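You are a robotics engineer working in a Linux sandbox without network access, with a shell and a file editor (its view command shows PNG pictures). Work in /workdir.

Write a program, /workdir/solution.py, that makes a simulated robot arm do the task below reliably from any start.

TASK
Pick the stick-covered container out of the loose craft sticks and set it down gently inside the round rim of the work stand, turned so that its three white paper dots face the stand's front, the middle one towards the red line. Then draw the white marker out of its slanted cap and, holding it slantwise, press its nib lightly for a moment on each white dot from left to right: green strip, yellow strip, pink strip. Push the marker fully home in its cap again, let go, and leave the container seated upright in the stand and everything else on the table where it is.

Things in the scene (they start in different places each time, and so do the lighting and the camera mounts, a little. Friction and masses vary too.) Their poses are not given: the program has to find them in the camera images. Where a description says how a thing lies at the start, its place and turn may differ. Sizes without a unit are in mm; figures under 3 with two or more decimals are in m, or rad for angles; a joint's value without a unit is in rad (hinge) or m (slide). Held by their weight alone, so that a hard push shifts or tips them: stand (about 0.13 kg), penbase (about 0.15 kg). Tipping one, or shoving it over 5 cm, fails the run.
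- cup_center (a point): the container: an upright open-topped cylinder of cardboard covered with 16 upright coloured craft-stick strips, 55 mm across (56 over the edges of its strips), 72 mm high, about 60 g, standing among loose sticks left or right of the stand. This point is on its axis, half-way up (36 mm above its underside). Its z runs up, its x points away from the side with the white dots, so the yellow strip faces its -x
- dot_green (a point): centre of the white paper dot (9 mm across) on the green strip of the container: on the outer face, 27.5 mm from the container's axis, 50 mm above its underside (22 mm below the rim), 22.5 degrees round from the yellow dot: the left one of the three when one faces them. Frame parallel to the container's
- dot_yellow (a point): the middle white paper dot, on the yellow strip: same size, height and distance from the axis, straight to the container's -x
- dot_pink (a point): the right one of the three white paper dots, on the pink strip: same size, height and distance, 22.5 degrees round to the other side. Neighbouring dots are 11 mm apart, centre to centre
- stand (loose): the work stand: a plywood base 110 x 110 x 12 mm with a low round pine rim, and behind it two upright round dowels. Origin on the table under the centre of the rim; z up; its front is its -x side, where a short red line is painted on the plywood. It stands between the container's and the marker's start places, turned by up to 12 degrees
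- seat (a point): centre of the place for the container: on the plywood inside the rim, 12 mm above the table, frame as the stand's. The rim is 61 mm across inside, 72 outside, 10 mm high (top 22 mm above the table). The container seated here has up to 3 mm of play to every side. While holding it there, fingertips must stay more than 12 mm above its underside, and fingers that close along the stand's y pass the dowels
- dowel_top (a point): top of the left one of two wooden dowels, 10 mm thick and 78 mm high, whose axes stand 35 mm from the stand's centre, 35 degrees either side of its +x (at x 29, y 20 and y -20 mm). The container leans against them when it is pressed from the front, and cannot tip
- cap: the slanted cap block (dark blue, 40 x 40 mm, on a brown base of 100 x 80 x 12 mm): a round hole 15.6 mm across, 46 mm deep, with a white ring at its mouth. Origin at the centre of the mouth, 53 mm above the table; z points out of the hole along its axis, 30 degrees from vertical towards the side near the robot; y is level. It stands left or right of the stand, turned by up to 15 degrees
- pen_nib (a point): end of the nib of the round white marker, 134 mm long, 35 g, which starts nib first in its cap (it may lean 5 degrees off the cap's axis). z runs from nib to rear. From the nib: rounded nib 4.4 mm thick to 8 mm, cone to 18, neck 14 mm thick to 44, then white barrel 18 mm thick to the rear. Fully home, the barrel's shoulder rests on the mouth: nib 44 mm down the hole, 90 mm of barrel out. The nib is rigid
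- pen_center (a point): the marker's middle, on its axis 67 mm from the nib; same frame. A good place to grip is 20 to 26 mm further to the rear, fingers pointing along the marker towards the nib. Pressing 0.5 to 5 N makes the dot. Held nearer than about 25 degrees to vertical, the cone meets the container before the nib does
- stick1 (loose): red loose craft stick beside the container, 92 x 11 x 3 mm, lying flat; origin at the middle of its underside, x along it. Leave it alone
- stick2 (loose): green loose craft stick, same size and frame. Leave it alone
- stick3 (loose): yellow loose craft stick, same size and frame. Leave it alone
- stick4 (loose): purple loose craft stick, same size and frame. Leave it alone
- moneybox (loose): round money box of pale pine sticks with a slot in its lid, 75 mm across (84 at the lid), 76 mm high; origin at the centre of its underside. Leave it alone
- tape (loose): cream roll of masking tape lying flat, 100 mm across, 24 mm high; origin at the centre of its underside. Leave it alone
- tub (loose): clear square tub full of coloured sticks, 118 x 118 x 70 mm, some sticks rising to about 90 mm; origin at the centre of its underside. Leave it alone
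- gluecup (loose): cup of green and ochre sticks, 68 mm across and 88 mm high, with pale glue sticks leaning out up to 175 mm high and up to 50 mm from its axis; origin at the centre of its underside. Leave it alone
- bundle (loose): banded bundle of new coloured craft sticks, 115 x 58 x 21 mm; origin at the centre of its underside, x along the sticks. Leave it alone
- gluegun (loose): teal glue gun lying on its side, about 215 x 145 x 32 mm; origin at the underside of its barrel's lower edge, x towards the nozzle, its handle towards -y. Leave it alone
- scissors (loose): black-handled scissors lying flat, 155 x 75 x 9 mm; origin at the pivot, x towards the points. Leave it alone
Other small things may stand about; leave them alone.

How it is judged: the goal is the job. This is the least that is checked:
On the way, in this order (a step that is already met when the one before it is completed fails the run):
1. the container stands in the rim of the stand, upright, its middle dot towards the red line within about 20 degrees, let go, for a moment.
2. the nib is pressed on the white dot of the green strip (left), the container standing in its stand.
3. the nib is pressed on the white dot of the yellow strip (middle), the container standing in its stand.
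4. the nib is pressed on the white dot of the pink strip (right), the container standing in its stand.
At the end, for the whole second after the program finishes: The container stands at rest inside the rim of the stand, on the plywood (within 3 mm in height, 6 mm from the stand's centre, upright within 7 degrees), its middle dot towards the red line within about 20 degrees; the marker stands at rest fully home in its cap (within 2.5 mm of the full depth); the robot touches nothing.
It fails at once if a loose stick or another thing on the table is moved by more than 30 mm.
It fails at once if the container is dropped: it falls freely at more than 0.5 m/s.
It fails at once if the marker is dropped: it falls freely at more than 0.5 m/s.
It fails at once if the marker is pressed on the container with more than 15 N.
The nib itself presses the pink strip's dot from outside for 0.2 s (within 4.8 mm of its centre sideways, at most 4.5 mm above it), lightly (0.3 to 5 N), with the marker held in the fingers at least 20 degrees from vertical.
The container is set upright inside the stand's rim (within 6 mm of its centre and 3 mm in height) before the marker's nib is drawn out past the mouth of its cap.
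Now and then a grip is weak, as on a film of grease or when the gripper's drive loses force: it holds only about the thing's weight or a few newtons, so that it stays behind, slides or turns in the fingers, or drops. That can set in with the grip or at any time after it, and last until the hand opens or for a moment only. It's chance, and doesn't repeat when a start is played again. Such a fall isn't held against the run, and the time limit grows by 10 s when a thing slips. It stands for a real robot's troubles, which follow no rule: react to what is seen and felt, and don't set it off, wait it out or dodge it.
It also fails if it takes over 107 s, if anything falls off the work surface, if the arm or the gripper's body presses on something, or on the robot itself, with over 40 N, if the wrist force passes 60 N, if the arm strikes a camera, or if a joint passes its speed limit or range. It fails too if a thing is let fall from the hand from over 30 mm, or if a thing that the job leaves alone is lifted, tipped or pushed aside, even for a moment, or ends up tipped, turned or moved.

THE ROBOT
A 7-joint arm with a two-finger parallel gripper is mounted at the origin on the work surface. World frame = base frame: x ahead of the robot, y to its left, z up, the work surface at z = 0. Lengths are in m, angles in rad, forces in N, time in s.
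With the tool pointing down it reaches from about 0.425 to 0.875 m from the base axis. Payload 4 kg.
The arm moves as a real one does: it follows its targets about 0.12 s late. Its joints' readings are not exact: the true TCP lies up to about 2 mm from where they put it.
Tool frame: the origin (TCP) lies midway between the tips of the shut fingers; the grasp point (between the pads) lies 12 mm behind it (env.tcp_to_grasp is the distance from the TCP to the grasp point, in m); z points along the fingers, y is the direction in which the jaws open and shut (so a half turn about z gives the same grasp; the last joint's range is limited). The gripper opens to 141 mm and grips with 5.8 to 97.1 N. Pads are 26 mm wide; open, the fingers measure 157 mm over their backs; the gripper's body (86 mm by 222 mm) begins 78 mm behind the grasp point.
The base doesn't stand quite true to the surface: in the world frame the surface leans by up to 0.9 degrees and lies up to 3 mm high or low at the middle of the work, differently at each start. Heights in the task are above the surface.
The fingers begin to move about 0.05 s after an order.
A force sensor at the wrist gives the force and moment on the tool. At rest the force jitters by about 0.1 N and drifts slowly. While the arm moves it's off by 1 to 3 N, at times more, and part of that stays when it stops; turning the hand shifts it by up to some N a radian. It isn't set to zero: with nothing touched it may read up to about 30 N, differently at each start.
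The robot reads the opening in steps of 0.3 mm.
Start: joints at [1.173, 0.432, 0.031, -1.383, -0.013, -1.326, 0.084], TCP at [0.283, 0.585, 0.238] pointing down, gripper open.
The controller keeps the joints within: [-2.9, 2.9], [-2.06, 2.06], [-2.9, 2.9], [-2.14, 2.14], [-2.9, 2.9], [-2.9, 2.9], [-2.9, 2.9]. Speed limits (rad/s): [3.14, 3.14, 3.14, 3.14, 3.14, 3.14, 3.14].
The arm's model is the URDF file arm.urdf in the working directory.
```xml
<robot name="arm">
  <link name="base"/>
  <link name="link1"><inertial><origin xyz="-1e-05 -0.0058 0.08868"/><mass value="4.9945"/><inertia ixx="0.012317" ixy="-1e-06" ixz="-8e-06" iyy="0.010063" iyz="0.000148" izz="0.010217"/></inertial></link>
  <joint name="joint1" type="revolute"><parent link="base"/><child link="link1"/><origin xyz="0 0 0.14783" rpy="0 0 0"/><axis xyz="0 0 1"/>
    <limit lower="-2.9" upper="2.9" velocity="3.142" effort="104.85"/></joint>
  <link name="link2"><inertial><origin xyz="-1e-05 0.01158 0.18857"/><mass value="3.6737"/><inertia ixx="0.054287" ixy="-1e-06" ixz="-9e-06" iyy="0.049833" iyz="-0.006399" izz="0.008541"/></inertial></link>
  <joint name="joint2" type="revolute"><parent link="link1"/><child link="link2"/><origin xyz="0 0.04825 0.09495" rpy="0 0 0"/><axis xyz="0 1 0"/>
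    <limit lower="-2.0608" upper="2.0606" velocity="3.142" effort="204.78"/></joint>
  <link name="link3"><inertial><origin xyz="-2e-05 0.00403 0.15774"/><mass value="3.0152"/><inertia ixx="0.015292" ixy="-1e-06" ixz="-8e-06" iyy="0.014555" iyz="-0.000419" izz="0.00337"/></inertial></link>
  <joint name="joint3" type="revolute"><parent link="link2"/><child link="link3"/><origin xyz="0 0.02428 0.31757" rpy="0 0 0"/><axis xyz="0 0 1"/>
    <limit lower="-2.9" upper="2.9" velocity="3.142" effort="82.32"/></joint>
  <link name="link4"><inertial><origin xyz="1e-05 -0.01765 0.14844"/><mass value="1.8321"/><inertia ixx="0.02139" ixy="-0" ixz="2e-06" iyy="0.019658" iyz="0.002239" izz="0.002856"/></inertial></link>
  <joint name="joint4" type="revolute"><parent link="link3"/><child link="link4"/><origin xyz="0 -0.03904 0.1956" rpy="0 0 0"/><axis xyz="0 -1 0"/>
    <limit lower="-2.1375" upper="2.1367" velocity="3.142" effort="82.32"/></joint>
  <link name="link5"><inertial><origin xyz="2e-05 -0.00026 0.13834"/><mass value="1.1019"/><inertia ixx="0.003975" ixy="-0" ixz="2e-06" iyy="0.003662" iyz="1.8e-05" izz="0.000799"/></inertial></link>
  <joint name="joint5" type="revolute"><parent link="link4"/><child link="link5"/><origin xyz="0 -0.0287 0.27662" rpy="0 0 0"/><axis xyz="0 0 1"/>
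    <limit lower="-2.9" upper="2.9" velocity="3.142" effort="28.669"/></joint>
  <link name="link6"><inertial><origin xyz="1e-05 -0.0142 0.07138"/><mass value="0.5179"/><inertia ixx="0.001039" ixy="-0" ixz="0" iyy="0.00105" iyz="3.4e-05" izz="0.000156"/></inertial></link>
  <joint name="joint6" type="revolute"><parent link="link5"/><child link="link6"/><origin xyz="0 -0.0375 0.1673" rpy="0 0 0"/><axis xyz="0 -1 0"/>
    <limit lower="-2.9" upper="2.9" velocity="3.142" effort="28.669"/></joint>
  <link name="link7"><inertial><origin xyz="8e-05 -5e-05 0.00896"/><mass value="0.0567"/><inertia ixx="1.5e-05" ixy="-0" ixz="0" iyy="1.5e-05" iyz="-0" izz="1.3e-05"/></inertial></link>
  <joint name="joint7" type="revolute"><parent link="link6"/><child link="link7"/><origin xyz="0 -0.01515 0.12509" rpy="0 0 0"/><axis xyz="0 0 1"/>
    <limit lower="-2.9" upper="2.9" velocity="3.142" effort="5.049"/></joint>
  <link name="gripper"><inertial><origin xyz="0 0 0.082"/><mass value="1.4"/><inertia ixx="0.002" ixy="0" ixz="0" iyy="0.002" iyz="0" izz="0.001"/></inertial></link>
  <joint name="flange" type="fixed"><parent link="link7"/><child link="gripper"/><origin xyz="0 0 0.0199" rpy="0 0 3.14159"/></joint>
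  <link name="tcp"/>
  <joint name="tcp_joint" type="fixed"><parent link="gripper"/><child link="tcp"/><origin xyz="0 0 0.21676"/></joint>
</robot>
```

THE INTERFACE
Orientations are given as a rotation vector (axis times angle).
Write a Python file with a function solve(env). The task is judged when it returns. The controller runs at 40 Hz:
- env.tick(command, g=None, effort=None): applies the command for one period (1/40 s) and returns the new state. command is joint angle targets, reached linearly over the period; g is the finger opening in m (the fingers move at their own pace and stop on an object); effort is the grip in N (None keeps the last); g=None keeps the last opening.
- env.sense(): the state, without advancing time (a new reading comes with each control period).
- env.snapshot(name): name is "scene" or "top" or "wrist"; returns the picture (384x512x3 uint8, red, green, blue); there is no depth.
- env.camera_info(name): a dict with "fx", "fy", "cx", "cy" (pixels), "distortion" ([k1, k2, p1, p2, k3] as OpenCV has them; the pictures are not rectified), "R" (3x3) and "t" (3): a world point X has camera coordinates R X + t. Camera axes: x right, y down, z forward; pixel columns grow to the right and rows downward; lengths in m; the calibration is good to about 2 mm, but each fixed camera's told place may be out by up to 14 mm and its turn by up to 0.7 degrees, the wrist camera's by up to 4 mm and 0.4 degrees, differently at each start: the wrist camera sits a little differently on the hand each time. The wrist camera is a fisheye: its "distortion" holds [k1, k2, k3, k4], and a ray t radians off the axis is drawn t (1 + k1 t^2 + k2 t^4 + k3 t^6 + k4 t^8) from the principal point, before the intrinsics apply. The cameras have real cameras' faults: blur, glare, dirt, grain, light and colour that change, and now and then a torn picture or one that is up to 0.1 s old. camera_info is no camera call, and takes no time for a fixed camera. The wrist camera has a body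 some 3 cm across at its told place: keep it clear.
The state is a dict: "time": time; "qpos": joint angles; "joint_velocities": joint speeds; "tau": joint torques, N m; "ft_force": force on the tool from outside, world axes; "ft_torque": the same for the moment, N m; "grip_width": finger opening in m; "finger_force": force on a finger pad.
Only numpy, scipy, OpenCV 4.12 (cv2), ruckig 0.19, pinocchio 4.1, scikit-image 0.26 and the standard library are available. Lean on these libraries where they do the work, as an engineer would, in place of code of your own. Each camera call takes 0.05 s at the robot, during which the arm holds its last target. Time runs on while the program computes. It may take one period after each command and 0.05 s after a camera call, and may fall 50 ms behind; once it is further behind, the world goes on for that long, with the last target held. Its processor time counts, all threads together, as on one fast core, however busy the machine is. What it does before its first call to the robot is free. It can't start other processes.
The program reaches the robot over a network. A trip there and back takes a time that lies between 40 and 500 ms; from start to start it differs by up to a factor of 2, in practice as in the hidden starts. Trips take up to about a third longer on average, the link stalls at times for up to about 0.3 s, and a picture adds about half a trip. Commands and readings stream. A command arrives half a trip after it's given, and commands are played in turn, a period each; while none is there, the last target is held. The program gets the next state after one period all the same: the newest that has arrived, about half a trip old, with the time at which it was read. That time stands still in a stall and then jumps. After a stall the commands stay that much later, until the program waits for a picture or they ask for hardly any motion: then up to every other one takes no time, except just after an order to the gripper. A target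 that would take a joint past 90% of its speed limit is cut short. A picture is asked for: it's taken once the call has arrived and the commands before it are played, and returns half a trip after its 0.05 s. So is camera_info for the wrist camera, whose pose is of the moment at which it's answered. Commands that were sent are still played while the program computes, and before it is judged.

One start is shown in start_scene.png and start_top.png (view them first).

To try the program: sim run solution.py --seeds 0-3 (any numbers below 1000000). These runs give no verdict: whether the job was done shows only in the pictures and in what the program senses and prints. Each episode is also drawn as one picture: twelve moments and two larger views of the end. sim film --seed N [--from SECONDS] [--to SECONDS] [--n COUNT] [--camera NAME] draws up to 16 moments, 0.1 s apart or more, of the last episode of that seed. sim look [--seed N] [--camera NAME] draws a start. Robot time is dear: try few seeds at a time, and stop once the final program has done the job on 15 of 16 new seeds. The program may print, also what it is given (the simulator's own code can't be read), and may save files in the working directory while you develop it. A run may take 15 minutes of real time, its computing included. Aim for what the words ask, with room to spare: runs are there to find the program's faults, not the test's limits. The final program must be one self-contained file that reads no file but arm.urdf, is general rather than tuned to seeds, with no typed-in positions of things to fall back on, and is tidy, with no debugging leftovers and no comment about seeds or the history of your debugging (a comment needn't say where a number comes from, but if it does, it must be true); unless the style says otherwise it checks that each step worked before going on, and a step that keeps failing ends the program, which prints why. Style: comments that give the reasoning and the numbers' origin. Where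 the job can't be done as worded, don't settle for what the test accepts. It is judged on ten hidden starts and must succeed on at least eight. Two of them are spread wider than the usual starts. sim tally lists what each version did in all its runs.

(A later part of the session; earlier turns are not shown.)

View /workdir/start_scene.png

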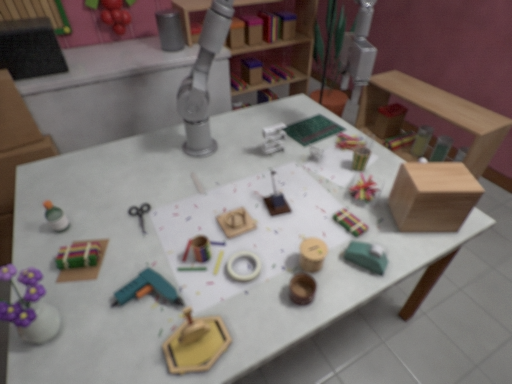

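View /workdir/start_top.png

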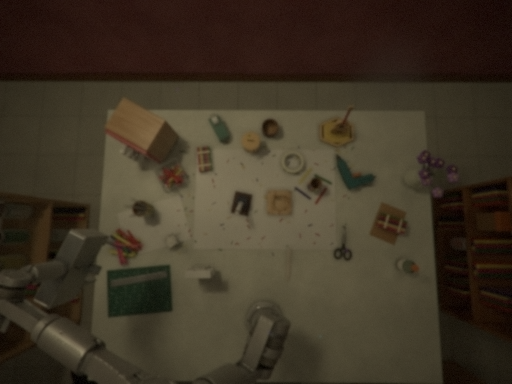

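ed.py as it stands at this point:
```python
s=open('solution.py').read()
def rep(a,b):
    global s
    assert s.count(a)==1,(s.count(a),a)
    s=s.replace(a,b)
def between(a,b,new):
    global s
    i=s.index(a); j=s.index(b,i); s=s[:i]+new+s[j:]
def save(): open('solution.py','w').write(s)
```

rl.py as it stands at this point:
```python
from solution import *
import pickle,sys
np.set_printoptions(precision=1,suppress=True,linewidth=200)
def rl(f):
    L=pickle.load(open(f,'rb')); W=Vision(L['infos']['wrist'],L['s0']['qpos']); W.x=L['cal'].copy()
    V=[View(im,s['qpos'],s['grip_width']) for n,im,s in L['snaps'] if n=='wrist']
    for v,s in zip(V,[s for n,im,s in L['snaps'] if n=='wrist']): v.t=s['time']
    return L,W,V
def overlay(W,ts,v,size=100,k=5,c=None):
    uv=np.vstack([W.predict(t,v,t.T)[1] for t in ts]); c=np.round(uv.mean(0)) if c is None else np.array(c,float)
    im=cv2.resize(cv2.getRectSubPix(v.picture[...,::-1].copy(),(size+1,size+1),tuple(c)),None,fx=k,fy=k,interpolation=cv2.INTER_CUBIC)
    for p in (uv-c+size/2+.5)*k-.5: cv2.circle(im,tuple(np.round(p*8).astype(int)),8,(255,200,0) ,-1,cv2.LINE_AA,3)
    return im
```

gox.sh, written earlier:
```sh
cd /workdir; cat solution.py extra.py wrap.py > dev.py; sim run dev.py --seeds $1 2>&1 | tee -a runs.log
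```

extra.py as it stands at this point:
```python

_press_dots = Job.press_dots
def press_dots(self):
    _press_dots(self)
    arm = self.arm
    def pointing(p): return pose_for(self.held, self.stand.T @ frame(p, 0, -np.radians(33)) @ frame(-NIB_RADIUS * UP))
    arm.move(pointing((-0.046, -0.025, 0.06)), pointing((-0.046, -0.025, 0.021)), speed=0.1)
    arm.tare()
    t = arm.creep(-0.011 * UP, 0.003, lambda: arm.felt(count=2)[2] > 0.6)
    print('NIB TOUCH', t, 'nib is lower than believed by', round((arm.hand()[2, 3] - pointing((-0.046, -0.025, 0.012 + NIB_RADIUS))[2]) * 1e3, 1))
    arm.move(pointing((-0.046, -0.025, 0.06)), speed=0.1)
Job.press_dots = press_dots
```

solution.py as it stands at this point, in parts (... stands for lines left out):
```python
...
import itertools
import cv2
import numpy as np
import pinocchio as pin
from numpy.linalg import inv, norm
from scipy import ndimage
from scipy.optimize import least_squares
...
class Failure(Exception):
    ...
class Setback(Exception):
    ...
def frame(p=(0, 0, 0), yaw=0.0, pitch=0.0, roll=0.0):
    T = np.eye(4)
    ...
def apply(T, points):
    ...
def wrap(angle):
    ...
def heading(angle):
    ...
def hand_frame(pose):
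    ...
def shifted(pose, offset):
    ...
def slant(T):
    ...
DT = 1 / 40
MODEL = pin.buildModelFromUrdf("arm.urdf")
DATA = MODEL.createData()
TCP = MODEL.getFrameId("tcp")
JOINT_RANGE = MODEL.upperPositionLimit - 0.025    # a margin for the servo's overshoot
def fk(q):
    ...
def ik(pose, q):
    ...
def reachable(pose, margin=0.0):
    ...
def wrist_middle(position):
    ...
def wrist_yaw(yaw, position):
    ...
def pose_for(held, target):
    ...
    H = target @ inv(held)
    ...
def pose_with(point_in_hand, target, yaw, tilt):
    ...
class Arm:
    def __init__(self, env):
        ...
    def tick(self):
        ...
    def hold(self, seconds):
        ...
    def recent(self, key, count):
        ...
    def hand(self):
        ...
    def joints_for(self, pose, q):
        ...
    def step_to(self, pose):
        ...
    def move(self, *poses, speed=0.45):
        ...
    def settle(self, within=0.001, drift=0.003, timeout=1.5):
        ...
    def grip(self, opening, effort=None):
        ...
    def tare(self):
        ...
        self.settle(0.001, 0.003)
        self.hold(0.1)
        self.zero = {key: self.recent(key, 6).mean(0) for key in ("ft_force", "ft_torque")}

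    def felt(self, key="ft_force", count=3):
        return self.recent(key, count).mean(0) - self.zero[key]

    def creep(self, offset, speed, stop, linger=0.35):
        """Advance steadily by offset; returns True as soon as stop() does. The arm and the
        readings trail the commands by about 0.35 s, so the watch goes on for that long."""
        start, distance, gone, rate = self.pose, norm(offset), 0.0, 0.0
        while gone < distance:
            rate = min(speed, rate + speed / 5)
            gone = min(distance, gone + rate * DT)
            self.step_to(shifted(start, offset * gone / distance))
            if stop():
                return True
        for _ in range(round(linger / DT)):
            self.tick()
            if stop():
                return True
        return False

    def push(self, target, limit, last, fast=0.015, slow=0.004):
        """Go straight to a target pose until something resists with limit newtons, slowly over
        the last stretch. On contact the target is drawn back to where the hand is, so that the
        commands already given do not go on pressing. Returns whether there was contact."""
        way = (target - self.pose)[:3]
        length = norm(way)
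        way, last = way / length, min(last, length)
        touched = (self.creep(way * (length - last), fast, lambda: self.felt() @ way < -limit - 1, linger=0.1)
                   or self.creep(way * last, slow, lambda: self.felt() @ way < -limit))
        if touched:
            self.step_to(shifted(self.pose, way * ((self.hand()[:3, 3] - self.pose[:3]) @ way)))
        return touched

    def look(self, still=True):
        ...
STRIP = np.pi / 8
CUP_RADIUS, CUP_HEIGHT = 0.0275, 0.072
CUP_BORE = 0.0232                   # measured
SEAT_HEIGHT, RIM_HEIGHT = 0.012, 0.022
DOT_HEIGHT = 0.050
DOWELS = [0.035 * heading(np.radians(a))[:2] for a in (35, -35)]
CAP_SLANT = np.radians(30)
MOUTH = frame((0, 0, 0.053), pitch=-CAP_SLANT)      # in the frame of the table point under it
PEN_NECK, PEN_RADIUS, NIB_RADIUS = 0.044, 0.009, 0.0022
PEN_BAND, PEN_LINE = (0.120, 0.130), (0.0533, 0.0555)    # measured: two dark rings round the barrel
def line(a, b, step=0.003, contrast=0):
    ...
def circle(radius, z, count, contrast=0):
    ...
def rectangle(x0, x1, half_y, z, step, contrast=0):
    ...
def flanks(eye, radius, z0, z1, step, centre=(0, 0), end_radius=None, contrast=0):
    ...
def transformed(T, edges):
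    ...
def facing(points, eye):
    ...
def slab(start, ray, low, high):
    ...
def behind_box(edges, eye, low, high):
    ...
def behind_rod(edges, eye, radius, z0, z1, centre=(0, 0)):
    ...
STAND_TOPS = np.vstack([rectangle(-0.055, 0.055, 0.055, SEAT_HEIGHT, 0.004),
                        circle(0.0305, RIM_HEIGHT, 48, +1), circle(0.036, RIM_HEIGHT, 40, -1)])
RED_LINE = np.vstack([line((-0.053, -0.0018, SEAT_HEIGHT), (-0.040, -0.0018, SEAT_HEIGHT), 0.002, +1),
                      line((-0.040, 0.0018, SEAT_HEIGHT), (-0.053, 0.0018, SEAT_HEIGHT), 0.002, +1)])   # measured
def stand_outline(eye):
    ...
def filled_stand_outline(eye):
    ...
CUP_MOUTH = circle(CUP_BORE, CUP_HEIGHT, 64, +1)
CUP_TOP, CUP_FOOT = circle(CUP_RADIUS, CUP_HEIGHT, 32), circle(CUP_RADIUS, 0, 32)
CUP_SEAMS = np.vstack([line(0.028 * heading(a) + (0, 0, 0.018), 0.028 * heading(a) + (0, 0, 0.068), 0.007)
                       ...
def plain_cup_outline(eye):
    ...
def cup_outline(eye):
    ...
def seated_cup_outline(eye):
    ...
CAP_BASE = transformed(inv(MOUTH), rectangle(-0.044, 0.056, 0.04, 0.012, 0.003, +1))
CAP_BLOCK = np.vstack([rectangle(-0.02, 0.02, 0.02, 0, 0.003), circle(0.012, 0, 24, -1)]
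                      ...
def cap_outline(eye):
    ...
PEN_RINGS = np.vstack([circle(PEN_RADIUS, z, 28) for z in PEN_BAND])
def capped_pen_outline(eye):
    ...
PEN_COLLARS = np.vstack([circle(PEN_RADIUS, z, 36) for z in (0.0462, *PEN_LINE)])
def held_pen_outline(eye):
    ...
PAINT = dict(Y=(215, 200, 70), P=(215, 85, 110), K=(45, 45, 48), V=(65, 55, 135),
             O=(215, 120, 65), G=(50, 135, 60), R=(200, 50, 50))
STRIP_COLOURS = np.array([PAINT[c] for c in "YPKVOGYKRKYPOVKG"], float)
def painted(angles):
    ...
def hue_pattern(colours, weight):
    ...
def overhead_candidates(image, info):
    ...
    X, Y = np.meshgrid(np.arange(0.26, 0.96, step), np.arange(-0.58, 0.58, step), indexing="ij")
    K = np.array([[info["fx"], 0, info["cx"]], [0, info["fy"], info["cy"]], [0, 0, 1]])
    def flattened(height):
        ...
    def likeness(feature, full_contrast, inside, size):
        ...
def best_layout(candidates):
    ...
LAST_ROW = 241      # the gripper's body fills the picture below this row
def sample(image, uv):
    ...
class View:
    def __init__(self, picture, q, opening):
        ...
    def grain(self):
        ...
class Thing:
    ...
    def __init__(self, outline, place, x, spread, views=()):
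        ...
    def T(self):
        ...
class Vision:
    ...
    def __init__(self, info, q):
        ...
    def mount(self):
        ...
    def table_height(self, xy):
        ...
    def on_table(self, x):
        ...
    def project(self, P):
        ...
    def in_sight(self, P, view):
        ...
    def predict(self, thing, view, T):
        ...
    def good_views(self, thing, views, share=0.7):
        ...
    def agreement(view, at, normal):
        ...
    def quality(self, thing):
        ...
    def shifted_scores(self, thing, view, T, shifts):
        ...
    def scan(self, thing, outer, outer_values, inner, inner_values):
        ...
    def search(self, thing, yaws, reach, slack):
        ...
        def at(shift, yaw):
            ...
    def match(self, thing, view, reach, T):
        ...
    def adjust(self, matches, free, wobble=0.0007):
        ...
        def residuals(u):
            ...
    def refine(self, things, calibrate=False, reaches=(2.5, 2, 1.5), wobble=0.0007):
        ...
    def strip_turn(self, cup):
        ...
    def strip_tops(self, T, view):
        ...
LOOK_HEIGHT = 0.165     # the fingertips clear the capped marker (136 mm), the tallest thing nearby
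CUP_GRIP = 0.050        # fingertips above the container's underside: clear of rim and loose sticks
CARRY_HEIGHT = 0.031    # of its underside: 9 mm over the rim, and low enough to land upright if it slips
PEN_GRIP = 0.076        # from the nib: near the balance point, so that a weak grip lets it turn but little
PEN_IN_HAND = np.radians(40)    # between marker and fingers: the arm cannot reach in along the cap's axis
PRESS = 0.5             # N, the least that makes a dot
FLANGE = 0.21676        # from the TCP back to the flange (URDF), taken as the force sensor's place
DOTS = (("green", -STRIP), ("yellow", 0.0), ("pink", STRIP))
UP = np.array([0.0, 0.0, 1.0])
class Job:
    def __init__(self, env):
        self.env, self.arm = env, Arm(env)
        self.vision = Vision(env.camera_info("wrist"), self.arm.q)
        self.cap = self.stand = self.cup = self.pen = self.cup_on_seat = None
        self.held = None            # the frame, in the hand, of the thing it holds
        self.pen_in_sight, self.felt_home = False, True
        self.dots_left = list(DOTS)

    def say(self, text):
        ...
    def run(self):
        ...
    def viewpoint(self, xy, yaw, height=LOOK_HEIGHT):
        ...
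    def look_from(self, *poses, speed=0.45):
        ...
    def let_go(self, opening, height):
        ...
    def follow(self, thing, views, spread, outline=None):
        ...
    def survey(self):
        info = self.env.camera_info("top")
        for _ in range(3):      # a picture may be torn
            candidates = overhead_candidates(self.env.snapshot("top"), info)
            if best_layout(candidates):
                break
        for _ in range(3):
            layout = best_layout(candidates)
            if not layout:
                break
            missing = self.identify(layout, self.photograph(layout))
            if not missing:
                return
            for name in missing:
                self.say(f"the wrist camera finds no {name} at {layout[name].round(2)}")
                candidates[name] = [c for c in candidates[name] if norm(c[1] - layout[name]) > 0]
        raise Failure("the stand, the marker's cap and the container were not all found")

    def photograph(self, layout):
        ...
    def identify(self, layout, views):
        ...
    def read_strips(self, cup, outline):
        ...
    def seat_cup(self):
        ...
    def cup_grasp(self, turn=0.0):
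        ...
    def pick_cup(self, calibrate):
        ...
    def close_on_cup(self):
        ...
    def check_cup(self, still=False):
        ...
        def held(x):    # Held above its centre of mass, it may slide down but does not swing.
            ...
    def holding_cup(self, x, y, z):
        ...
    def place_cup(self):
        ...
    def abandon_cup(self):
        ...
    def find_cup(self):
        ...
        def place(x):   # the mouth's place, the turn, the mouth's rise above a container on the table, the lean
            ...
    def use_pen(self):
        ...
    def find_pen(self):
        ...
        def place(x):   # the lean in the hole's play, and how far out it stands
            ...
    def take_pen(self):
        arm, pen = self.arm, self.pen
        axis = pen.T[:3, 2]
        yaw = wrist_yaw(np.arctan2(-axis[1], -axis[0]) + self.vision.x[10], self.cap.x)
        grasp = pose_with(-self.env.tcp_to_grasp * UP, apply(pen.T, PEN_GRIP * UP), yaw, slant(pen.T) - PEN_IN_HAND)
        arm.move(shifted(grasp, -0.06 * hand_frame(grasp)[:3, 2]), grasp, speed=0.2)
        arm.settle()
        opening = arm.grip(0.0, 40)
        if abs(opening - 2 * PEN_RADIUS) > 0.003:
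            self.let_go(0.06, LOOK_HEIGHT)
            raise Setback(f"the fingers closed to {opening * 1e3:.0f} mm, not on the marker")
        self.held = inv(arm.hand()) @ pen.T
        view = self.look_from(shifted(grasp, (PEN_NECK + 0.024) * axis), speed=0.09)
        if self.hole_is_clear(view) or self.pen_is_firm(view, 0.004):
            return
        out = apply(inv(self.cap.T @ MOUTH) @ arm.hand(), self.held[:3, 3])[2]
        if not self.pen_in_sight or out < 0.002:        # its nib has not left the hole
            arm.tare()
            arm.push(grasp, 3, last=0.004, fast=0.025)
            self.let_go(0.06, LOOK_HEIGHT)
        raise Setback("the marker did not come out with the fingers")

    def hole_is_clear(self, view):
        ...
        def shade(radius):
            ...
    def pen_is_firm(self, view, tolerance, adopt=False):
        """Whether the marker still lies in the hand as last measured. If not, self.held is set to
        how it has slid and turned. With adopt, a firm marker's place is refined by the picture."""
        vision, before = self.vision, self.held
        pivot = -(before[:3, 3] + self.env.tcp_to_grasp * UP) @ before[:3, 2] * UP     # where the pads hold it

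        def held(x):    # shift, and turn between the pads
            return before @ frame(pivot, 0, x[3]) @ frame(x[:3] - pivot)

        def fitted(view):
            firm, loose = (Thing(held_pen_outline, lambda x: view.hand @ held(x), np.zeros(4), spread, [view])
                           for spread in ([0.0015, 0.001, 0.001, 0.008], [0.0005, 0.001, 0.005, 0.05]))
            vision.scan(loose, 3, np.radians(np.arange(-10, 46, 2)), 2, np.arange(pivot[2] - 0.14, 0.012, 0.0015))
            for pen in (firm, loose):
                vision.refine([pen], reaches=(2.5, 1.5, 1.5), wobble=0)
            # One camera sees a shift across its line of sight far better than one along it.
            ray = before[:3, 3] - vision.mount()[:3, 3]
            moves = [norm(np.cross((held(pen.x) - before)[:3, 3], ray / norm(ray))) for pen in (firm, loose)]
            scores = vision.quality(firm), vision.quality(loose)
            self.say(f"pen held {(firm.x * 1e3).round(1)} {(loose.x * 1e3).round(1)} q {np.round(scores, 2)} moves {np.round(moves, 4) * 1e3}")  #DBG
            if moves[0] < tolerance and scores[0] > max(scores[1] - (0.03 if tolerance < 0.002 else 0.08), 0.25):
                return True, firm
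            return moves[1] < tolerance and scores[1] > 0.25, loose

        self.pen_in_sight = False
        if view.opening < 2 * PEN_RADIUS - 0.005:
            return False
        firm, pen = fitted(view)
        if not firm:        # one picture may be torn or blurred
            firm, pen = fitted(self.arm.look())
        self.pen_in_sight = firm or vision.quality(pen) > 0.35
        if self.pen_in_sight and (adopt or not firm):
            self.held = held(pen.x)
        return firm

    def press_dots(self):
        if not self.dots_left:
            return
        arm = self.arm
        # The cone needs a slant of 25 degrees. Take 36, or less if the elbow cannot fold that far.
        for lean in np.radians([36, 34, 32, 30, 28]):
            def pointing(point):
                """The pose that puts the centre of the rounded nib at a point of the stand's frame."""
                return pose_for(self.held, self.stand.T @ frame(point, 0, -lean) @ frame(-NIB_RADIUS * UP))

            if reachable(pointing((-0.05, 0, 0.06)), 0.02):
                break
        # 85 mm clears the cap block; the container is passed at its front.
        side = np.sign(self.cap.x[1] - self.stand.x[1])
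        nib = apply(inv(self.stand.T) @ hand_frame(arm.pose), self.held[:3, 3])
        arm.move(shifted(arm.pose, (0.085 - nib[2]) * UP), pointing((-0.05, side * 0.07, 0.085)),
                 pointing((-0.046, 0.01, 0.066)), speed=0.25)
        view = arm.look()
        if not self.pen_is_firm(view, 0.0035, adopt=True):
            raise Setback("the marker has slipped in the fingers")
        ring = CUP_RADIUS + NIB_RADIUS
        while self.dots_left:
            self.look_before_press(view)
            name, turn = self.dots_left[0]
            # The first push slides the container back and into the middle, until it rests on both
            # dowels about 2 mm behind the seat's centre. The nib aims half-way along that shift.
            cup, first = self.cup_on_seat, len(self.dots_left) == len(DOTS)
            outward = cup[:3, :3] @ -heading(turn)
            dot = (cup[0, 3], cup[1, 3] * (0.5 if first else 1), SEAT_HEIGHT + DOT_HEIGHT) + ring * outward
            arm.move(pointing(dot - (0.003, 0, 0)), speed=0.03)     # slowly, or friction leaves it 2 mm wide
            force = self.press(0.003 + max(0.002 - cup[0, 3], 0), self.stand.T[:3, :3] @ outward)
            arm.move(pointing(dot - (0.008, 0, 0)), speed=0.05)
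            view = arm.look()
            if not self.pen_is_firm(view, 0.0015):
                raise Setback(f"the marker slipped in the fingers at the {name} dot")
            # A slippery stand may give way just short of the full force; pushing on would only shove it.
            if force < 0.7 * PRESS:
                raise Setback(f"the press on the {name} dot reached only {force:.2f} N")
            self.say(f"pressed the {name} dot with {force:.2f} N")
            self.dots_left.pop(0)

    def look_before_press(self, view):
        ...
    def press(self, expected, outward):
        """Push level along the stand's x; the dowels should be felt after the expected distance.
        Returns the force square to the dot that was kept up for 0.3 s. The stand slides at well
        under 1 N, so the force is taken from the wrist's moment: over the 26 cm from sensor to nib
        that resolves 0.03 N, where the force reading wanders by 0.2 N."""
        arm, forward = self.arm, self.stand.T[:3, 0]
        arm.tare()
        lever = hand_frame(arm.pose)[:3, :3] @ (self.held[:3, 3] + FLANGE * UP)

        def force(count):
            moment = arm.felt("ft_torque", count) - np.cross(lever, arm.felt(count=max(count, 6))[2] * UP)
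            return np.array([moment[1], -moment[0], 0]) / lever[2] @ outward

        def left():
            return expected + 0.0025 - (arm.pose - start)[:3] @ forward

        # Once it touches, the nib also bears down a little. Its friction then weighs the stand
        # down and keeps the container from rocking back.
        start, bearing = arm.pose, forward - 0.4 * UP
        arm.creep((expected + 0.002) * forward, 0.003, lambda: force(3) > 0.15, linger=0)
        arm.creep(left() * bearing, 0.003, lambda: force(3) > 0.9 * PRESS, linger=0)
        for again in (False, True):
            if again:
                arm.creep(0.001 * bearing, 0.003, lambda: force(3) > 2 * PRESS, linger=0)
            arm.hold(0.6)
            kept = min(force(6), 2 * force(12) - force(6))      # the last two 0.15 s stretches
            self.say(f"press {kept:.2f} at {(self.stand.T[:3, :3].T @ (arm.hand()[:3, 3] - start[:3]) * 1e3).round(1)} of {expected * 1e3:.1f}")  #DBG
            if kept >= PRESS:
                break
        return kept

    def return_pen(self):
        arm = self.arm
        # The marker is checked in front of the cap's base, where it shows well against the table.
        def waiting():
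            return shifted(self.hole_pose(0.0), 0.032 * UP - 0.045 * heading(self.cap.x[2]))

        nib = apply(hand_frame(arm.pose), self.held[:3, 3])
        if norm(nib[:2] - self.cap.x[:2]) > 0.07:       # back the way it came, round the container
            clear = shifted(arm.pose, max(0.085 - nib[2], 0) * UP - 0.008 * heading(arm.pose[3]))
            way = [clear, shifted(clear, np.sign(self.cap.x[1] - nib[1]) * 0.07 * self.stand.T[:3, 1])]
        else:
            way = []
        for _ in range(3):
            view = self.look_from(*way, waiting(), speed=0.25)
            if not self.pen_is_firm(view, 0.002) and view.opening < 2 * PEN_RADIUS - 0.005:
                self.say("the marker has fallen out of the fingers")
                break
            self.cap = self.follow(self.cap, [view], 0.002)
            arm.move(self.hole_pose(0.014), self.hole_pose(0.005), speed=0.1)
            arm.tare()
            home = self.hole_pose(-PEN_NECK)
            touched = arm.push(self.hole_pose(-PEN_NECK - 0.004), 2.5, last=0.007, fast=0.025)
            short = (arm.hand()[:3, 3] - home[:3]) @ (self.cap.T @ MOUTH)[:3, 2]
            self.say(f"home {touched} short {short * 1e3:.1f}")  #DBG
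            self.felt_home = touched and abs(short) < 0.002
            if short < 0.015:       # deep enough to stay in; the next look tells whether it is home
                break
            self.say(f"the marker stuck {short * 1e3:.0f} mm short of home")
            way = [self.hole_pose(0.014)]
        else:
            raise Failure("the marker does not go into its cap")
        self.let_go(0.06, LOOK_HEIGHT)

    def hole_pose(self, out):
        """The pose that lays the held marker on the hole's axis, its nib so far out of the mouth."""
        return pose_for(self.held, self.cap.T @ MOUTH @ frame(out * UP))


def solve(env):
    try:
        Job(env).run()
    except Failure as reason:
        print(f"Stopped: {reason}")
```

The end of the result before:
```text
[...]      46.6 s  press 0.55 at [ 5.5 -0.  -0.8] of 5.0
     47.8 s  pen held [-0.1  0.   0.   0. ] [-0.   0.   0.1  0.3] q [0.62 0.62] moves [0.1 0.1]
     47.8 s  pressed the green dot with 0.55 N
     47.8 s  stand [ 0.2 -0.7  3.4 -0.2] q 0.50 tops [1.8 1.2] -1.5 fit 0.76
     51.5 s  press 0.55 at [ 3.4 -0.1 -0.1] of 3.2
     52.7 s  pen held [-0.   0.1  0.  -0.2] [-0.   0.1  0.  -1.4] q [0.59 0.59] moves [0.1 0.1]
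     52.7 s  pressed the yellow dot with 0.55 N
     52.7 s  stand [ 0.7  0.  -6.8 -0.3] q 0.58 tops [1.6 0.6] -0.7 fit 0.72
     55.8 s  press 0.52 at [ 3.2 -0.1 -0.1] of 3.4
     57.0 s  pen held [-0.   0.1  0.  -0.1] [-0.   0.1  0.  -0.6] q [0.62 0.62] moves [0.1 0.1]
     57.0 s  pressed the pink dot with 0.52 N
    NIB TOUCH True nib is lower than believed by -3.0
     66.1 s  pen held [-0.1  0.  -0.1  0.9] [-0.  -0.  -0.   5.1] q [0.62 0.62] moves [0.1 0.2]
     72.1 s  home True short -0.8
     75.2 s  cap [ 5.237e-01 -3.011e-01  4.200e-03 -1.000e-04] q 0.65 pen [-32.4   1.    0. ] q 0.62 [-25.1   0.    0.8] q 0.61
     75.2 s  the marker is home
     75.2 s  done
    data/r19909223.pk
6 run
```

```bash
cd /workdir; python3 - <<'E'
from ed import *
rep("[0.0015, 0.001, 0.001, 0.008], [0.0005","[0.0008, 0.001, 0.002, 0.005], [0.0005")
rep("""        self.held = inv(arm.hand()) @ pen.T
""","""        self.held = inv(arm.hand()) @ pen.T
        self.hole = self.cap.T @ MOUTH
        self.drawn_from = arm.hand()
""")
rep("apply(inv(self.cap.T @ MOUTH) @ arm.hand()","apply(inv(self.hole) @ arm.hand()")
rep("""        if self.pen_in_sight and (adopt or not firm):
            self.held = held(pen.x)
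""","""        if self.pen_in_sight and (adopt or not firm):
            self.held = held(pen.x)
        if firm and adopt:      # the hand must go back to where it drew the marker, so the hole is corrected alike
            self.hole = self.drawn_from @ self.held @ inv(before) @ inv(self.drawn_from) @ self.hole
""")
rep("        self.pen_in_sight, self","        self.hole = self.drawn_from = None      # frames of the cap's mouth, and of the hand as it gripped the marker\n        self.pen_in_sight, self")
between("        for _ in range(3):\n            view = self.look_from(*way","def solve",'''        view = self.look_from(*way, waiting(), speed=0.25)
        if self.pen_is_firm(view, 0.002) or view.opening > 2 * PEN_RADIUS - 0.005:
            self.insert_pen()
        else:
            self.say("the marker has fallen out of the fingers")
        self.let_go(0.06, LOOK_HEIGHT)

    def insert_pen(self):
        arm, axis = self.arm, self.hole[:3, 2]
        arm.move(self.hole_pose(0.014), self.hole_pose(0.004), speed=0.1)
        for _ in range(5):
            arm.tare()
            # The cone, 8 to 18 mm from the nib, finds the hole; only then does the neck go in faster.
            touched = (arm.push(self.hole_pose(-0.021), 2.5, last=0.012, fast=0.025, slow=0.012, linger=0.15)
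                       or arm.push(self.hole_pose(-PEN_NECK - 0.004), 2.5, last=0.007, fast=0.025))
            force = arm.felt()
            out = (arm.hand()[:3, 3] - self.hole_pose(0.0)[:3]) @ axis
            self.felt_home = touched and abs(out + PEN_NECK) < 0.002
            self.say(f"home {touched} short {(out + PEN_NECK) * 1e3:.1f} {force.round(1)}")  #DBG
            if out < 0.008 - PEN_NECK:      # the next look tells whether it is all the way home
                return
            self.say(f"the marker stuck {(out + PEN_NECK) * 1e3:.0f} mm short of home")
            if out > -0.004:        # on the block's face: the hole is not where it was
                self.look_at_hole()
            else:                   # on the hole's lip, which pushes towards the middle
                aside = force - force @ axis * axis
                self.hole[:3, 3] += 0.0013 * aside / norm(aside)
            arm.move(self.hole_pose(min(max(out + 0.008, -0.008), 0.004)), speed=0.07)
        raise Failure("the marker does not go into its cap")

    def look_at_hole(self):
        view = self.look_from(self.hole_pose(0.014), self.waiting_pose(), speed=0.1)
        self.pen_is_firm(view, 0.002)
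        self.cap = self.follow(self.cap, [view], 0.003)
        self.hole = self.cap.T @ MOUTH
        self.arm.move(self.hole_pose(0.014), speed=0.1)

    def waiting_pose(self):
        """In front of the cap's base, where the marker shows well against the table."""
        return shifted(self.hole_pose(0.0), 0.032 * UP - 0.045 * heading(self.cap.x[2]))

    def hole_pose(self, out):
        """The pose that lays the held marker along the hole, its nib so far out of the mouth. It is
        kept 0.3 mm high: the upper lip lets the light base slide aside, the lower one jams."""
        return pose_for(self.held, self.hole @ frame((0.0003, 0, out)))


''')
between("        # The marker is checked in front","        nib = apply(hand_frame","")
rep("*way, waiting(), speed","*way, self.waiting_pose(), speed")
rep("fast=0.015, slow=0.004):","fast=0.015, slow=0.004, linger=0.35):")
rep("lambda: self.felt() @ way < -limit))","lambda: self.felt() @ way < -limit, linger))")
rep("def creep(self, offset, speed, stop, linger=0.35):","def creep(self, offset, speed, stop, linger=0.0):")
rep("""readings trail the commands by about 0.35 s, so the watch goes on for that long.""","""readings trail the commands by about 0.35 s, so the watch may go on for linger seconds.""")
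between("        arm.creep((expected + 0.002)","            arm.hold(0.6)",'''        arm.creep((expected + 0.0015) * forward, 0.003, lambda: force(3) > 0.15)
        for enough in (0.9 * PRESS, 1.1 * PRESS):       # the lag adds another millimetre after the stop
            arm.creep(max(left(), 0.0007) * bearing, 0.003, lambda: force(3) > enough)
''')
rep("return expected + 0.0025 - (arm.pose","return expected + 0.002 - (arm.pose")
rep("self.press(0.003 + max(0.002 - cup[0, 3], 0),","self.press(0.003 + first * max(0.002 - cup[0, 3], 0),")
save()
E
sed -i 's/^    _press_dots(self)$/    if not self.dots_left: return\n&/; s/arm.felt(count=2)\[2\] > 0.6)/arm.felt(count=2)[2] > 0.6, 0.3)/' extra.py
cat > t14.py <<'E'
from rl import *
import re
for f,t in (('data/r19906153.pk',63),('data/r19909223.pk',57),('data/r19781123.pk',61),('data/r19756820.pk',55.7)):
    L=pickle.load(open(f,'rb')); K=[k[2] for k in L['ticks'] if t+1<k[2]['time']<t+6]; z=np.array([fk(k['qpos'])[2,3] for k in K])*1e3; F=np.array([k['ft_torque'][1] for k in K]);Fz=np.array([k['ft_force'][2] for k in K])
    i=z.argmin(); print(f); print(z[i-24:i+1:2]-z[i]); print((Fz[i-24:i+1:2]-Fz[i-40:i-28].mean()))
E
python3 t14.py; sh gox.sh 6,7,10,12,13,14 | grep -v -e "views" -e " strips" -e "drawn" -e "s  held" -e "stand \[" -e "cal \["
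```

```text
data/r19906153.pk
[1.4 1.3 1.1 1.  0.8 0.7 0.6 0.5 0.4 0.3 0.2 0.1 0. ]
[-0.  -0.  -0.1  0.  -0.2  0.4  1.   1.6  2.2  3.   3.6  4.1  4.4]
data/r19909223.pk
[1.4 1.3 1.1 1.  0.9 0.8 0.6 0.4 0.3 0.2 0.2 0.1 0. ]
[-0.1 -0.   0.   0.1  0.   0.1  0.2  0.5  0.7  1.5  1.9  2.4  2.7]
data/r19781123.pk
[1.5 1.3 1.1 1.  0.8 0.7 0.6 0.5 0.4 0.3 0.1 0.  0. ]
[0.2 0.2 0.1 0.  0.2 0.4 1.2 1.8 2.5 3.1 4.  4.7 4.5]
data/r19756820.pk
[1.4 1.2 1.1 0.9 0.8 0.6 0.5 0.4 0.3 0.2 0.1 0.  0. ]
[ 0.2  0.1 -0.  -0.  -0.1  0.1  0.4  0.6  1.2  1.7  2.2  2.7  2.5]
seed 6: ran (89.42 s, 2.12 s of it while the program computed)
  peaks (forces smoothed over 0.04 s; joint_speed as a share of its limit): {'wrist_N': 7.81, 'joint_speed': 0.72}
  printed:
     15.3 s  found cap at [ 0.606 -0.248] turned 10 deg, stand at [0.519 0.008] turned -3 deg, cup at [0.663 0.225] turned 117 deg
     27.6 s  stand moved [0.  0.1 3.6 0.1] q 0.46
     31.4 s  touch True gap 0.8
     36.4 s  seated q 0.64
     36.4 s  container [0.9 1.2 0.7] mm from the seat, turned 1 deg, leaning 0 deg
     40.3 s  cap [ 0.6068 -0.2485  0.1714  0.    ] q 0.54 pen [-22.1  -0.1  -0. ] q 0.43 [-25.8   3.   -0.6] q 0.43
     45.2 s  hole 42 ring 220 236
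     48.7 s  pen held [ 0.2 -0.2  0.4 -1.6] [ -0.   -0.1   0.5 -17.9] q [0.64 0.65] moves [0.3 0.6]
     52.9 s  press 0.69 at [ 5.2 -0.  -0.7] of 4.2
     54.1 s  pen held [-0.  -0.   0.1 -0.1] [-0.   0.   0.1 -2. ] q [0.58 0.58] moves [0.1 0. ]
     54.1 s  pressed the green dot with 0.69 N
     57.6 s  press 0.61 at [ 4.2 -0.2 -0.1] of 3.0
     58.9 s  pen held [ 0.  -0.   0.1 -0.3] [-0.  -0.   0.2 -6. ] q [0.59 0.58] moves [0.1 0.2]
     58.9 s  pressed the yellow dot with 0.61 N
     62.4 s  press 0.54 at [ 3.7 -0.  -0. ] of 3.0
     63.6 s  pen held [ 0.  -0.   0.1 -0.2] [ 0.  -0.   0.1 -4.2] q [0.6 0.6] moves [0.1 0.1]
     63.6 s  pressed the pink dot with 0.54 N
    NIB TOUCH True nib is lower than believed by -2.4
     72.9 s  pen held [-0.1  0.   0.   0.4] [-0.  -0.  -0.   5.3] q [0.58 0.58] moves [0.1 0.3]
     76.6 s  home True short 26.1 [-1.1 -0.1  3. ]
     76.6 s  the marker stuck 26 mm short of home
     79.1 s  home True short 25.5 [-0.9  0.1  3.4]
     79.1 s  the marker stuck 26 mm short of home
     84.5 s  home True short -2.3 [-0.9 -0.3  2.7]
     87.9 s  cap [ 0.6103 -0.2477  0.1667 -0.    ] q 0.58 pen [-21.8  11.8  -0. ] q 0.56 [-25.1  15.2  -0.5] q 0.55
     87.9 s  the marker is home
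     87.9 s  done
    data/r20219329.pk
seed 7: ran (82.58 s, 2.98 s of it while the program computed)
  peaks (forces smoothed over 0.04 s; joint_speed as a share of its limit): {'wrist_N': 7.58, 'joint_speed': 0.71}
  printed:
     12.7 s  found cap at [0.515 0.196] turned -6 deg, stand at [ 0.53  -0.026] turned -6 deg, cup at [ 0.496 -0.17 ] turned 145 deg
      4.000e-01  1.210e+01  9.300e+00 -1.628e+02 -1.880e+01] q [0.64, 0.54, 0.68]
     26.3 s  stand moved [ 0.5 -0.8 -1.4  0. ] q 0.49
     29.3 s  touch True gap 1.8
     34.2 s  seated q 0.59
     34.2 s  container [-0.8 -0.1  0.6] mm from the seat, turned 1 deg, leaning 1 deg
     37.7 s  cap [ 0.5148  0.1964 -0.1013  0.0021] q 0.65 pen [-9.6  7.  -0. ] q 0.57 [-22.7   1.   -1. ] q 0.58
     42.6 s  hole 43 ring 166 188
     45.6 s  pen held [ 0.4  0.2 -3.4 -0.7] [-0.   0.1 -3.7 -4. ] q [0.6  0.59] moves [2.9 3. ]
     49.5 s  press 0.49 at [ 4.9 -0.1 -0.7] of 5.7
     50.6 s  press 0.53 at [ 6.3 -0.1 -1.2] of 5.7
     51.9 s  pen held [-0.1 -0.1 -0.1  0.5] [  -0.    -0.     0.9 -128.4] q [0.47 0.47] moves [0.1 5.7]
     51.9 s  pressed the green dot with 0.53 N
     55.1 s  press 0.48 at [ 3.2  0.  -0.1] of 3.0
     56.2 s  press 0.52 at [ 4.2 -0.  -0.5] of 3.0
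     57.6 s  pen held [-0.  -0.  -0.1  0.1] [ 0.   0.  -0.8 71.6] q [0.49 0.49] moves [0.  3.4]
     57.6 s  pressed the yellow dot with 0.52 N
     60.9 s  press 0.50 at [ 3.5 -0.2 -0. ] of 3.0
     62.1 s  press 0.52 at [ 4.8 -0.2 -0.6] of 3.0
     63.3 s  pen held [-0.  -0.  -0.1 -0. ] [-0. -0. -0. -5.] q [0.6  0.61] moves [0.1 0.3]
     63.3 s  pressed the pink dot with 0.52 N
    NIB TOUCH True nib is lower than believed by -1.3
     71.7 s  pen held [-0.  -0.1 -0.1  0. ] [-0.  -0.1 -0.  -3.9] q [0.78 0.78] moves [0.1 0.2]
     78.0 s  home True short -1.2 [-1.  -0.3  3.5]
     81.0 s  cap [ 0.5162  0.1971 -0.1022  0.0018] q 0.68 pen [ 1.7 -0.  -0. ] q 0.60 [-24.8   3.3  -3.5] q 0.67
     81.0 s  the marker is home
     81.0 s  done
    data/r20212451.pk
seed 10: ran (91.66 s, 2.34 s of it while the program computed)
  peaks (forces smoothed over 0.04 s; joint_speed as a share of its limit): {'wrist_N': 8.28, 'joint_speed': 0.71}
  printed:
     13.6 s  found cap at [ 0.428 -0.284] turned 5 deg, stand at [ 0.517 -0.01 ] turned -4 deg, cup at [0.546 0.138] turned 83 deg
     20.2 s  the container has slipped out of the fingers
     25.1 s  seated q -0.05
     25.1 s  container [ 24.5 148.6 -14.2] mm from the seat, turned 88 deg, leaning 0 deg
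     35.6 s  stand moved [ 0.2 -0.7 -4.9 -0.1] q 0.50
     39.3 s  touch True gap 1.1
     44.0 s  seated q 0.68
     44.0 s  container [-0.7 -0.1 -0.2] mm from the seat, turned 1 deg, leaning 0 deg
     47.8 s  cap [ 0.4285 -0.2836  0.093  -0.0006] q 0.59 pen [-31.7   5.3   0. ] q 0.32 [-24.6   2.9   0.9] q 0.32
     52.6 s  hole 9 ring 133 203
     56.0 s  pen held [-0.3  0.2  1.5  1.4] [-0.   0.1  1.5 19.2] q [0.66 0.65] moves [1.4 2.1]
     60.6 s  press 0.51 at [ 6.7 -0.  -1.4] of 5.2
     61.9 s  pen held [-0.2 -0.  -0.1  1.2] [-0.  -0.1 -0.2 16.2] q [0.65 0.64] moves [0.1 0.7]
     61.9 s  pressed the green dot with 0.51 N
     65.3 s  press 0.50 at [ 3.8 -0.  -0.1] of 3.0
     66.5 s  pen held [-0.1 -0.  -0.1  1.1] [ 0.  -0.1 -0.2 20.3] q [0.61 0.62] moves [0.1 0.8]
     66.5 s  pressed the yellow dot with 0.50 N
     70.0 s  press 0.49 at [ 3.7 -0.1 -0.2] of 3.0
     70.9 s  press 0.48 at [ 4.4 -0.1 -0.5] of 3.0
     72.2 s  pen held [-0.1 -0.  -0.1  0.8] [-0.  -0.1 -0.1 15.1] q [0.65 0.64] moves [0.1 0.6]
     72.2 s  pressed the pink dot with 0.48 N
    NIB TOUCH True nib is lower than believed by -1.3
     80.9 s  pen held [-0.1  0.  -0.1  1. ] [-0.  -0.1 -0.2 14.5] q [0.71 0.71] moves [0.1 0.6]
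     87.0 s  home True short -1.3 [-0.9  0.4  2.8]
     90.1 s  cap [ 0.429  -0.2832  0.1014 -0.0005] q 0.67 pen [-24.1  -0.2  -0. ] q 0.64 [-25.   -0.1  -0.1] q 0.64
     90.1 s  the marker is home
     90.1 s  done
    data/r20239481.pk
seed 12: ran (81.41 s, 4.97 s of it while the program computed)
  peaks (forces smoothed over 0.04 s; joint_speed as a share of its limit): {'wrist_N': 8.05, 'joint_speed': 0.71}
  printed:
     12.0 s  found cap at [0.626 0.228] turned 1 deg, stand at [0.63  0.045] turned -8 deg, cup at [ 0.593 -0.2  ] turned 148 deg
     27.0 s  stand moved [ 0.5 -0.7 -3.2 -0.2] q 0.54
     30.0 s  touch True gap 1.7
     34.9 s  seated q 0.68
     34.9 s  container [-2.3  1.   0.8] mm from the seat, turned 0 deg, leaning 1 deg
     38.3 s  cap [0.6255 0.2288 0.0248 0.0007] q 0.63 pen [-15.6   7.5  -0. ] q 0.62 [-24.2   2.3  -0.9] q 0.63
     42.8 s  hole 1 ring 192 220
     44.9 s  pen held [ 0.3 -0.  -2.7 -0.4] [-0.  -0.1 -2.9 -2.9] q [0.61 0.61] moves [2.2 2.3]
     49.4 s  press 0.64 at [ 6.7 -0.1 -1.3] of 7.3
     50.7 s  pen held [-0.   0.1 -0.1 -0.1] [-0.   0.1 -0.   0. ] q [0.59 0.59] moves [0.1 0.1]
     50.7 s  pressed the green dot with 0.64 N
     54.0 s  press 0.60 at [ 3.6  0.  -0.1] of 3.0
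     55.1 s  pen held [ 0.   0.  -0.  -0.4] [-0.   0.  -0.  -2.6] q [0.58 0.58] moves [0.1 0.2]
     55.1 s  pressed the yellow dot with 0.60 N
     58.6 s  press 0.59 at [ 4.3  0.  -0.1] of 3.0
     59.7 s  pen held [ 0.   0.  -0.1 -0.3] [-0.   0.1  0.  -6. ] q [0.62 0.62] moves [0.1 0.3]
     59.7 s  pressed the pink dot with 0.59 N
    NIB TOUCH True nib is lower than believed by -0.7
     67.9 s  pen held [-0.1 -0.  -0.1  0.5] [-0.  -0.  -0.1  2. ] q [0.61 0.61] moves [0. 0.]
     71.7 s  home True short 25.1 [-1.  -0.3  2.4]
     71.7 s  the marker stuck 25 mm short of home
     76.9 s  home True short -1.6 [-1.   0.4  2.7]
     79.9 s  cap [6.277e-01 2.290e-01 2.750e-02 2.000e-04] q 0.68 pen [-5.2 -6.1 -0. ] q 0.58 [-25.   -5.1  -2.6] q 0.63
     79.9 s  the marker is home
     79.9 s  done
    data/r20213908.pk
seed 13: ran (81.41 s, 2.61 s of it while the program computed)
  peaks (forces smoothed over 0.04 s; joint_speed as a share of its limit): {'wrist_N': 7.85, 'joint_speed': 0.72}
  printed:
     13.3 s  found cap at [0.416 0.196] turned 9 deg, stand at [0.595 0.022] turned -5 deg, cup at [ 0.514 -0.233] turned 14 deg
     24.6 s  stand moved [ 0.8 -0.7  6.  -0. ] q 0.47
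     28.3 s  touch True gap -1.0
     33.3 s  seated q 0.60
     33.3 s  container [ 0.2  1.2 -0.7] mm from the seat, turned 0 deg, leaning 0 deg
     36.5 s  cap [ 0.4153  0.1967  0.1593 -0.    ] q 0.67 pen [-18.1   8.9  -0. ] q 0.56 [-24.4   7.3  -0.5] q 0.57
     41.4 s  hole 21 ring 207 228
     44.4 s  pen held [ 0.2  0.4 -1.7 -0.6] [-0.   0.4 -1.9 -1.9] q [0.6 0.6] moves [1.5 1.6]
     48.5 s  press 0.53 at [ 5.6 -0.2 -0.7] of 5.2
     49.7 s  pen held [ 0.   0.  -0.  -0.3] [-0.   0.1  0.  -5.3] q [0.58 0.58] moves [0.1 0.2]
     49.7 s  pressed the green dot with 0.53 N
     53.2 s  press 0.47 at [ 4.   0.1 -0.1] of 3.0
     54.2 s  press 0.51 at [ 4.9  0.1 -0.5] of 3.0
     55.4 s  pen held [ 0.   0.  -0.  -0.6] [-0.   0.  -0.  -2.1] q [0.58 0.58] moves [0.1 0.1]
     55.4 s  pressed the yellow dot with 0.51 N
     59.0 s  press 0.49 at [ 4.1 -0.2 -0.1] of 3.0
     59.9 s  press 0.49 at [ 5.  -0.2 -0.4] of 3.0
     61.2 s  pen held [ 0.1  0.1 -0.  -0.6] [-0.   0.1 -0.  -2. ] q [0.61 0.61] moves [0.1 0.1]
     61.2 s  pressed the pink dot with 0.49 N
    NIB TOUCH True nib is lower than believed by -2.0
     71.0 s  pen held [ 0.   0.  -0.  -0.2] [-0.   0.   0.  -3.9] q [0.75 0.75] moves [0.  0.2]
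     76.9 s  home True short -1.2 [-0.7 -0.2  3.2]
     79.9 s  cap [ 4.160e-01  1.975e-01  1.562e-01 -3.000e-04] q 0.71 pen [-9.9  3.5 -0. ] q 0.65 [-25.    5.5  -2. ] q 0.67
     79.9 s  the marker is home
     79.9 s  done
    data/r20393744.pk
seed 14: ran (83.98 s, 2.48 s of it while the program computed)
  peaks (forces smoothed over 0.04 s; joint_speed as a share of its limit): {'wrist_N': 8.29, 'joint_speed': 0.72}
  printed:
     14.1 s  found cap at [ 0.647 -0.189] turned -13 deg, stand at [ 0.497 -0.005] turned 8 deg, cup at [0.542 0.183] turned -16 deg
      1.000e-01  4.000e-01  6.500e+00 -1.191e+02 -2.040e+01] q [0.63, 0.57, 0.69]
     24.7 s  stand moved [ 0.6 -0.7  0.3 -0.1] q 0.51
     28.7 s  touch True gap -0.8
     33.7 s  seated q 0.66
     33.7 s  container [-1.2  1.  -0.1] mm from the seat, turned -1 deg, leaning 0 deg
     36.9 s  cap [ 0.6468 -0.1898 -0.22    0.0013] q 0.63 pen [-34.4  -2.3  -0. ] q 0.51 [-32.4   2.9  -1. ] q 0.54
     41.4 s  hole 33 ring 210 223
     44.4 s  pen held [ 0.2 -0.4 -0.9 -0.8] [  0.   -0.4  -0.9 -10.2] q [0.71 0.71] moves [0.9 1.3]
     47.5 s  press 0.26 at [ 2.8  0.1 -0.1] of 6.3
     48.8 s  press 0.65 at [ 4.2  0.2 -0.7] of 6.3
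     50.0 s  pen held [ 0.   0.   0.  -0.2] [-0.   0.   0.  -2.5] q [0.62 0.62] moves [0.  0.1]
     50.0 s  pressed the green dot with 0.65 N
     53.2 s  press 0.80 at [ 3.6 -0.3 -0.1] of 3.0
     54.4 s  pen held [ 0.   0.   0.  -0.4] [-0.   0.   0.  -2.2] q [0.63 0.63] moves [0.  0.1]
     54.4 s  pressed the yellow dot with 0.80 N
     58.1 s  press 0.71 at [ 4.3  0.  -0.1] of 3.0
     59.3 s  pen held [ 0.   0.   0.  -0.5] [-0.   0.   0.1 -5.1] q [0.69 0.7 ] moves [0.  0.2]
     59.3 s  pressed the pink dot with 0.71 N
    NIB TOUCH True nib is lower than believed by -1.8
     68.2 s  pen held [-0.  -0.1 -0.1  0.1] [-0.  -0.1 -0.1  0.3] q [0.77 0.76] moves [0.1 0.1]
     71.7 s  home True short 25.8 [-1.1  0.5  3.7]
     71.7 s  the marker stuck 26 mm short of home
     74.1 s  home True short 25.5 [-1.3  0.4  2.8]
     74.1 s  the marker stuck 26 mm short of home
     76.6 s  home True short 24.4 [-1.   0.3  2.8]
     76.6 s  the marker stuck 24 mm short of home
     79.2 s  home True short 23.8 [-1.5  0.3  3.8]
     79.2 s  the marker stuck 24 mm short of home
     82.1 s  home True short 23.0 [-1.4  0.7  3.8]
     82.1 s  the marker stuck 23 mm short of home
    Stopped: the marker does not go into its cap
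    data/r20394992.pk
6 run
```

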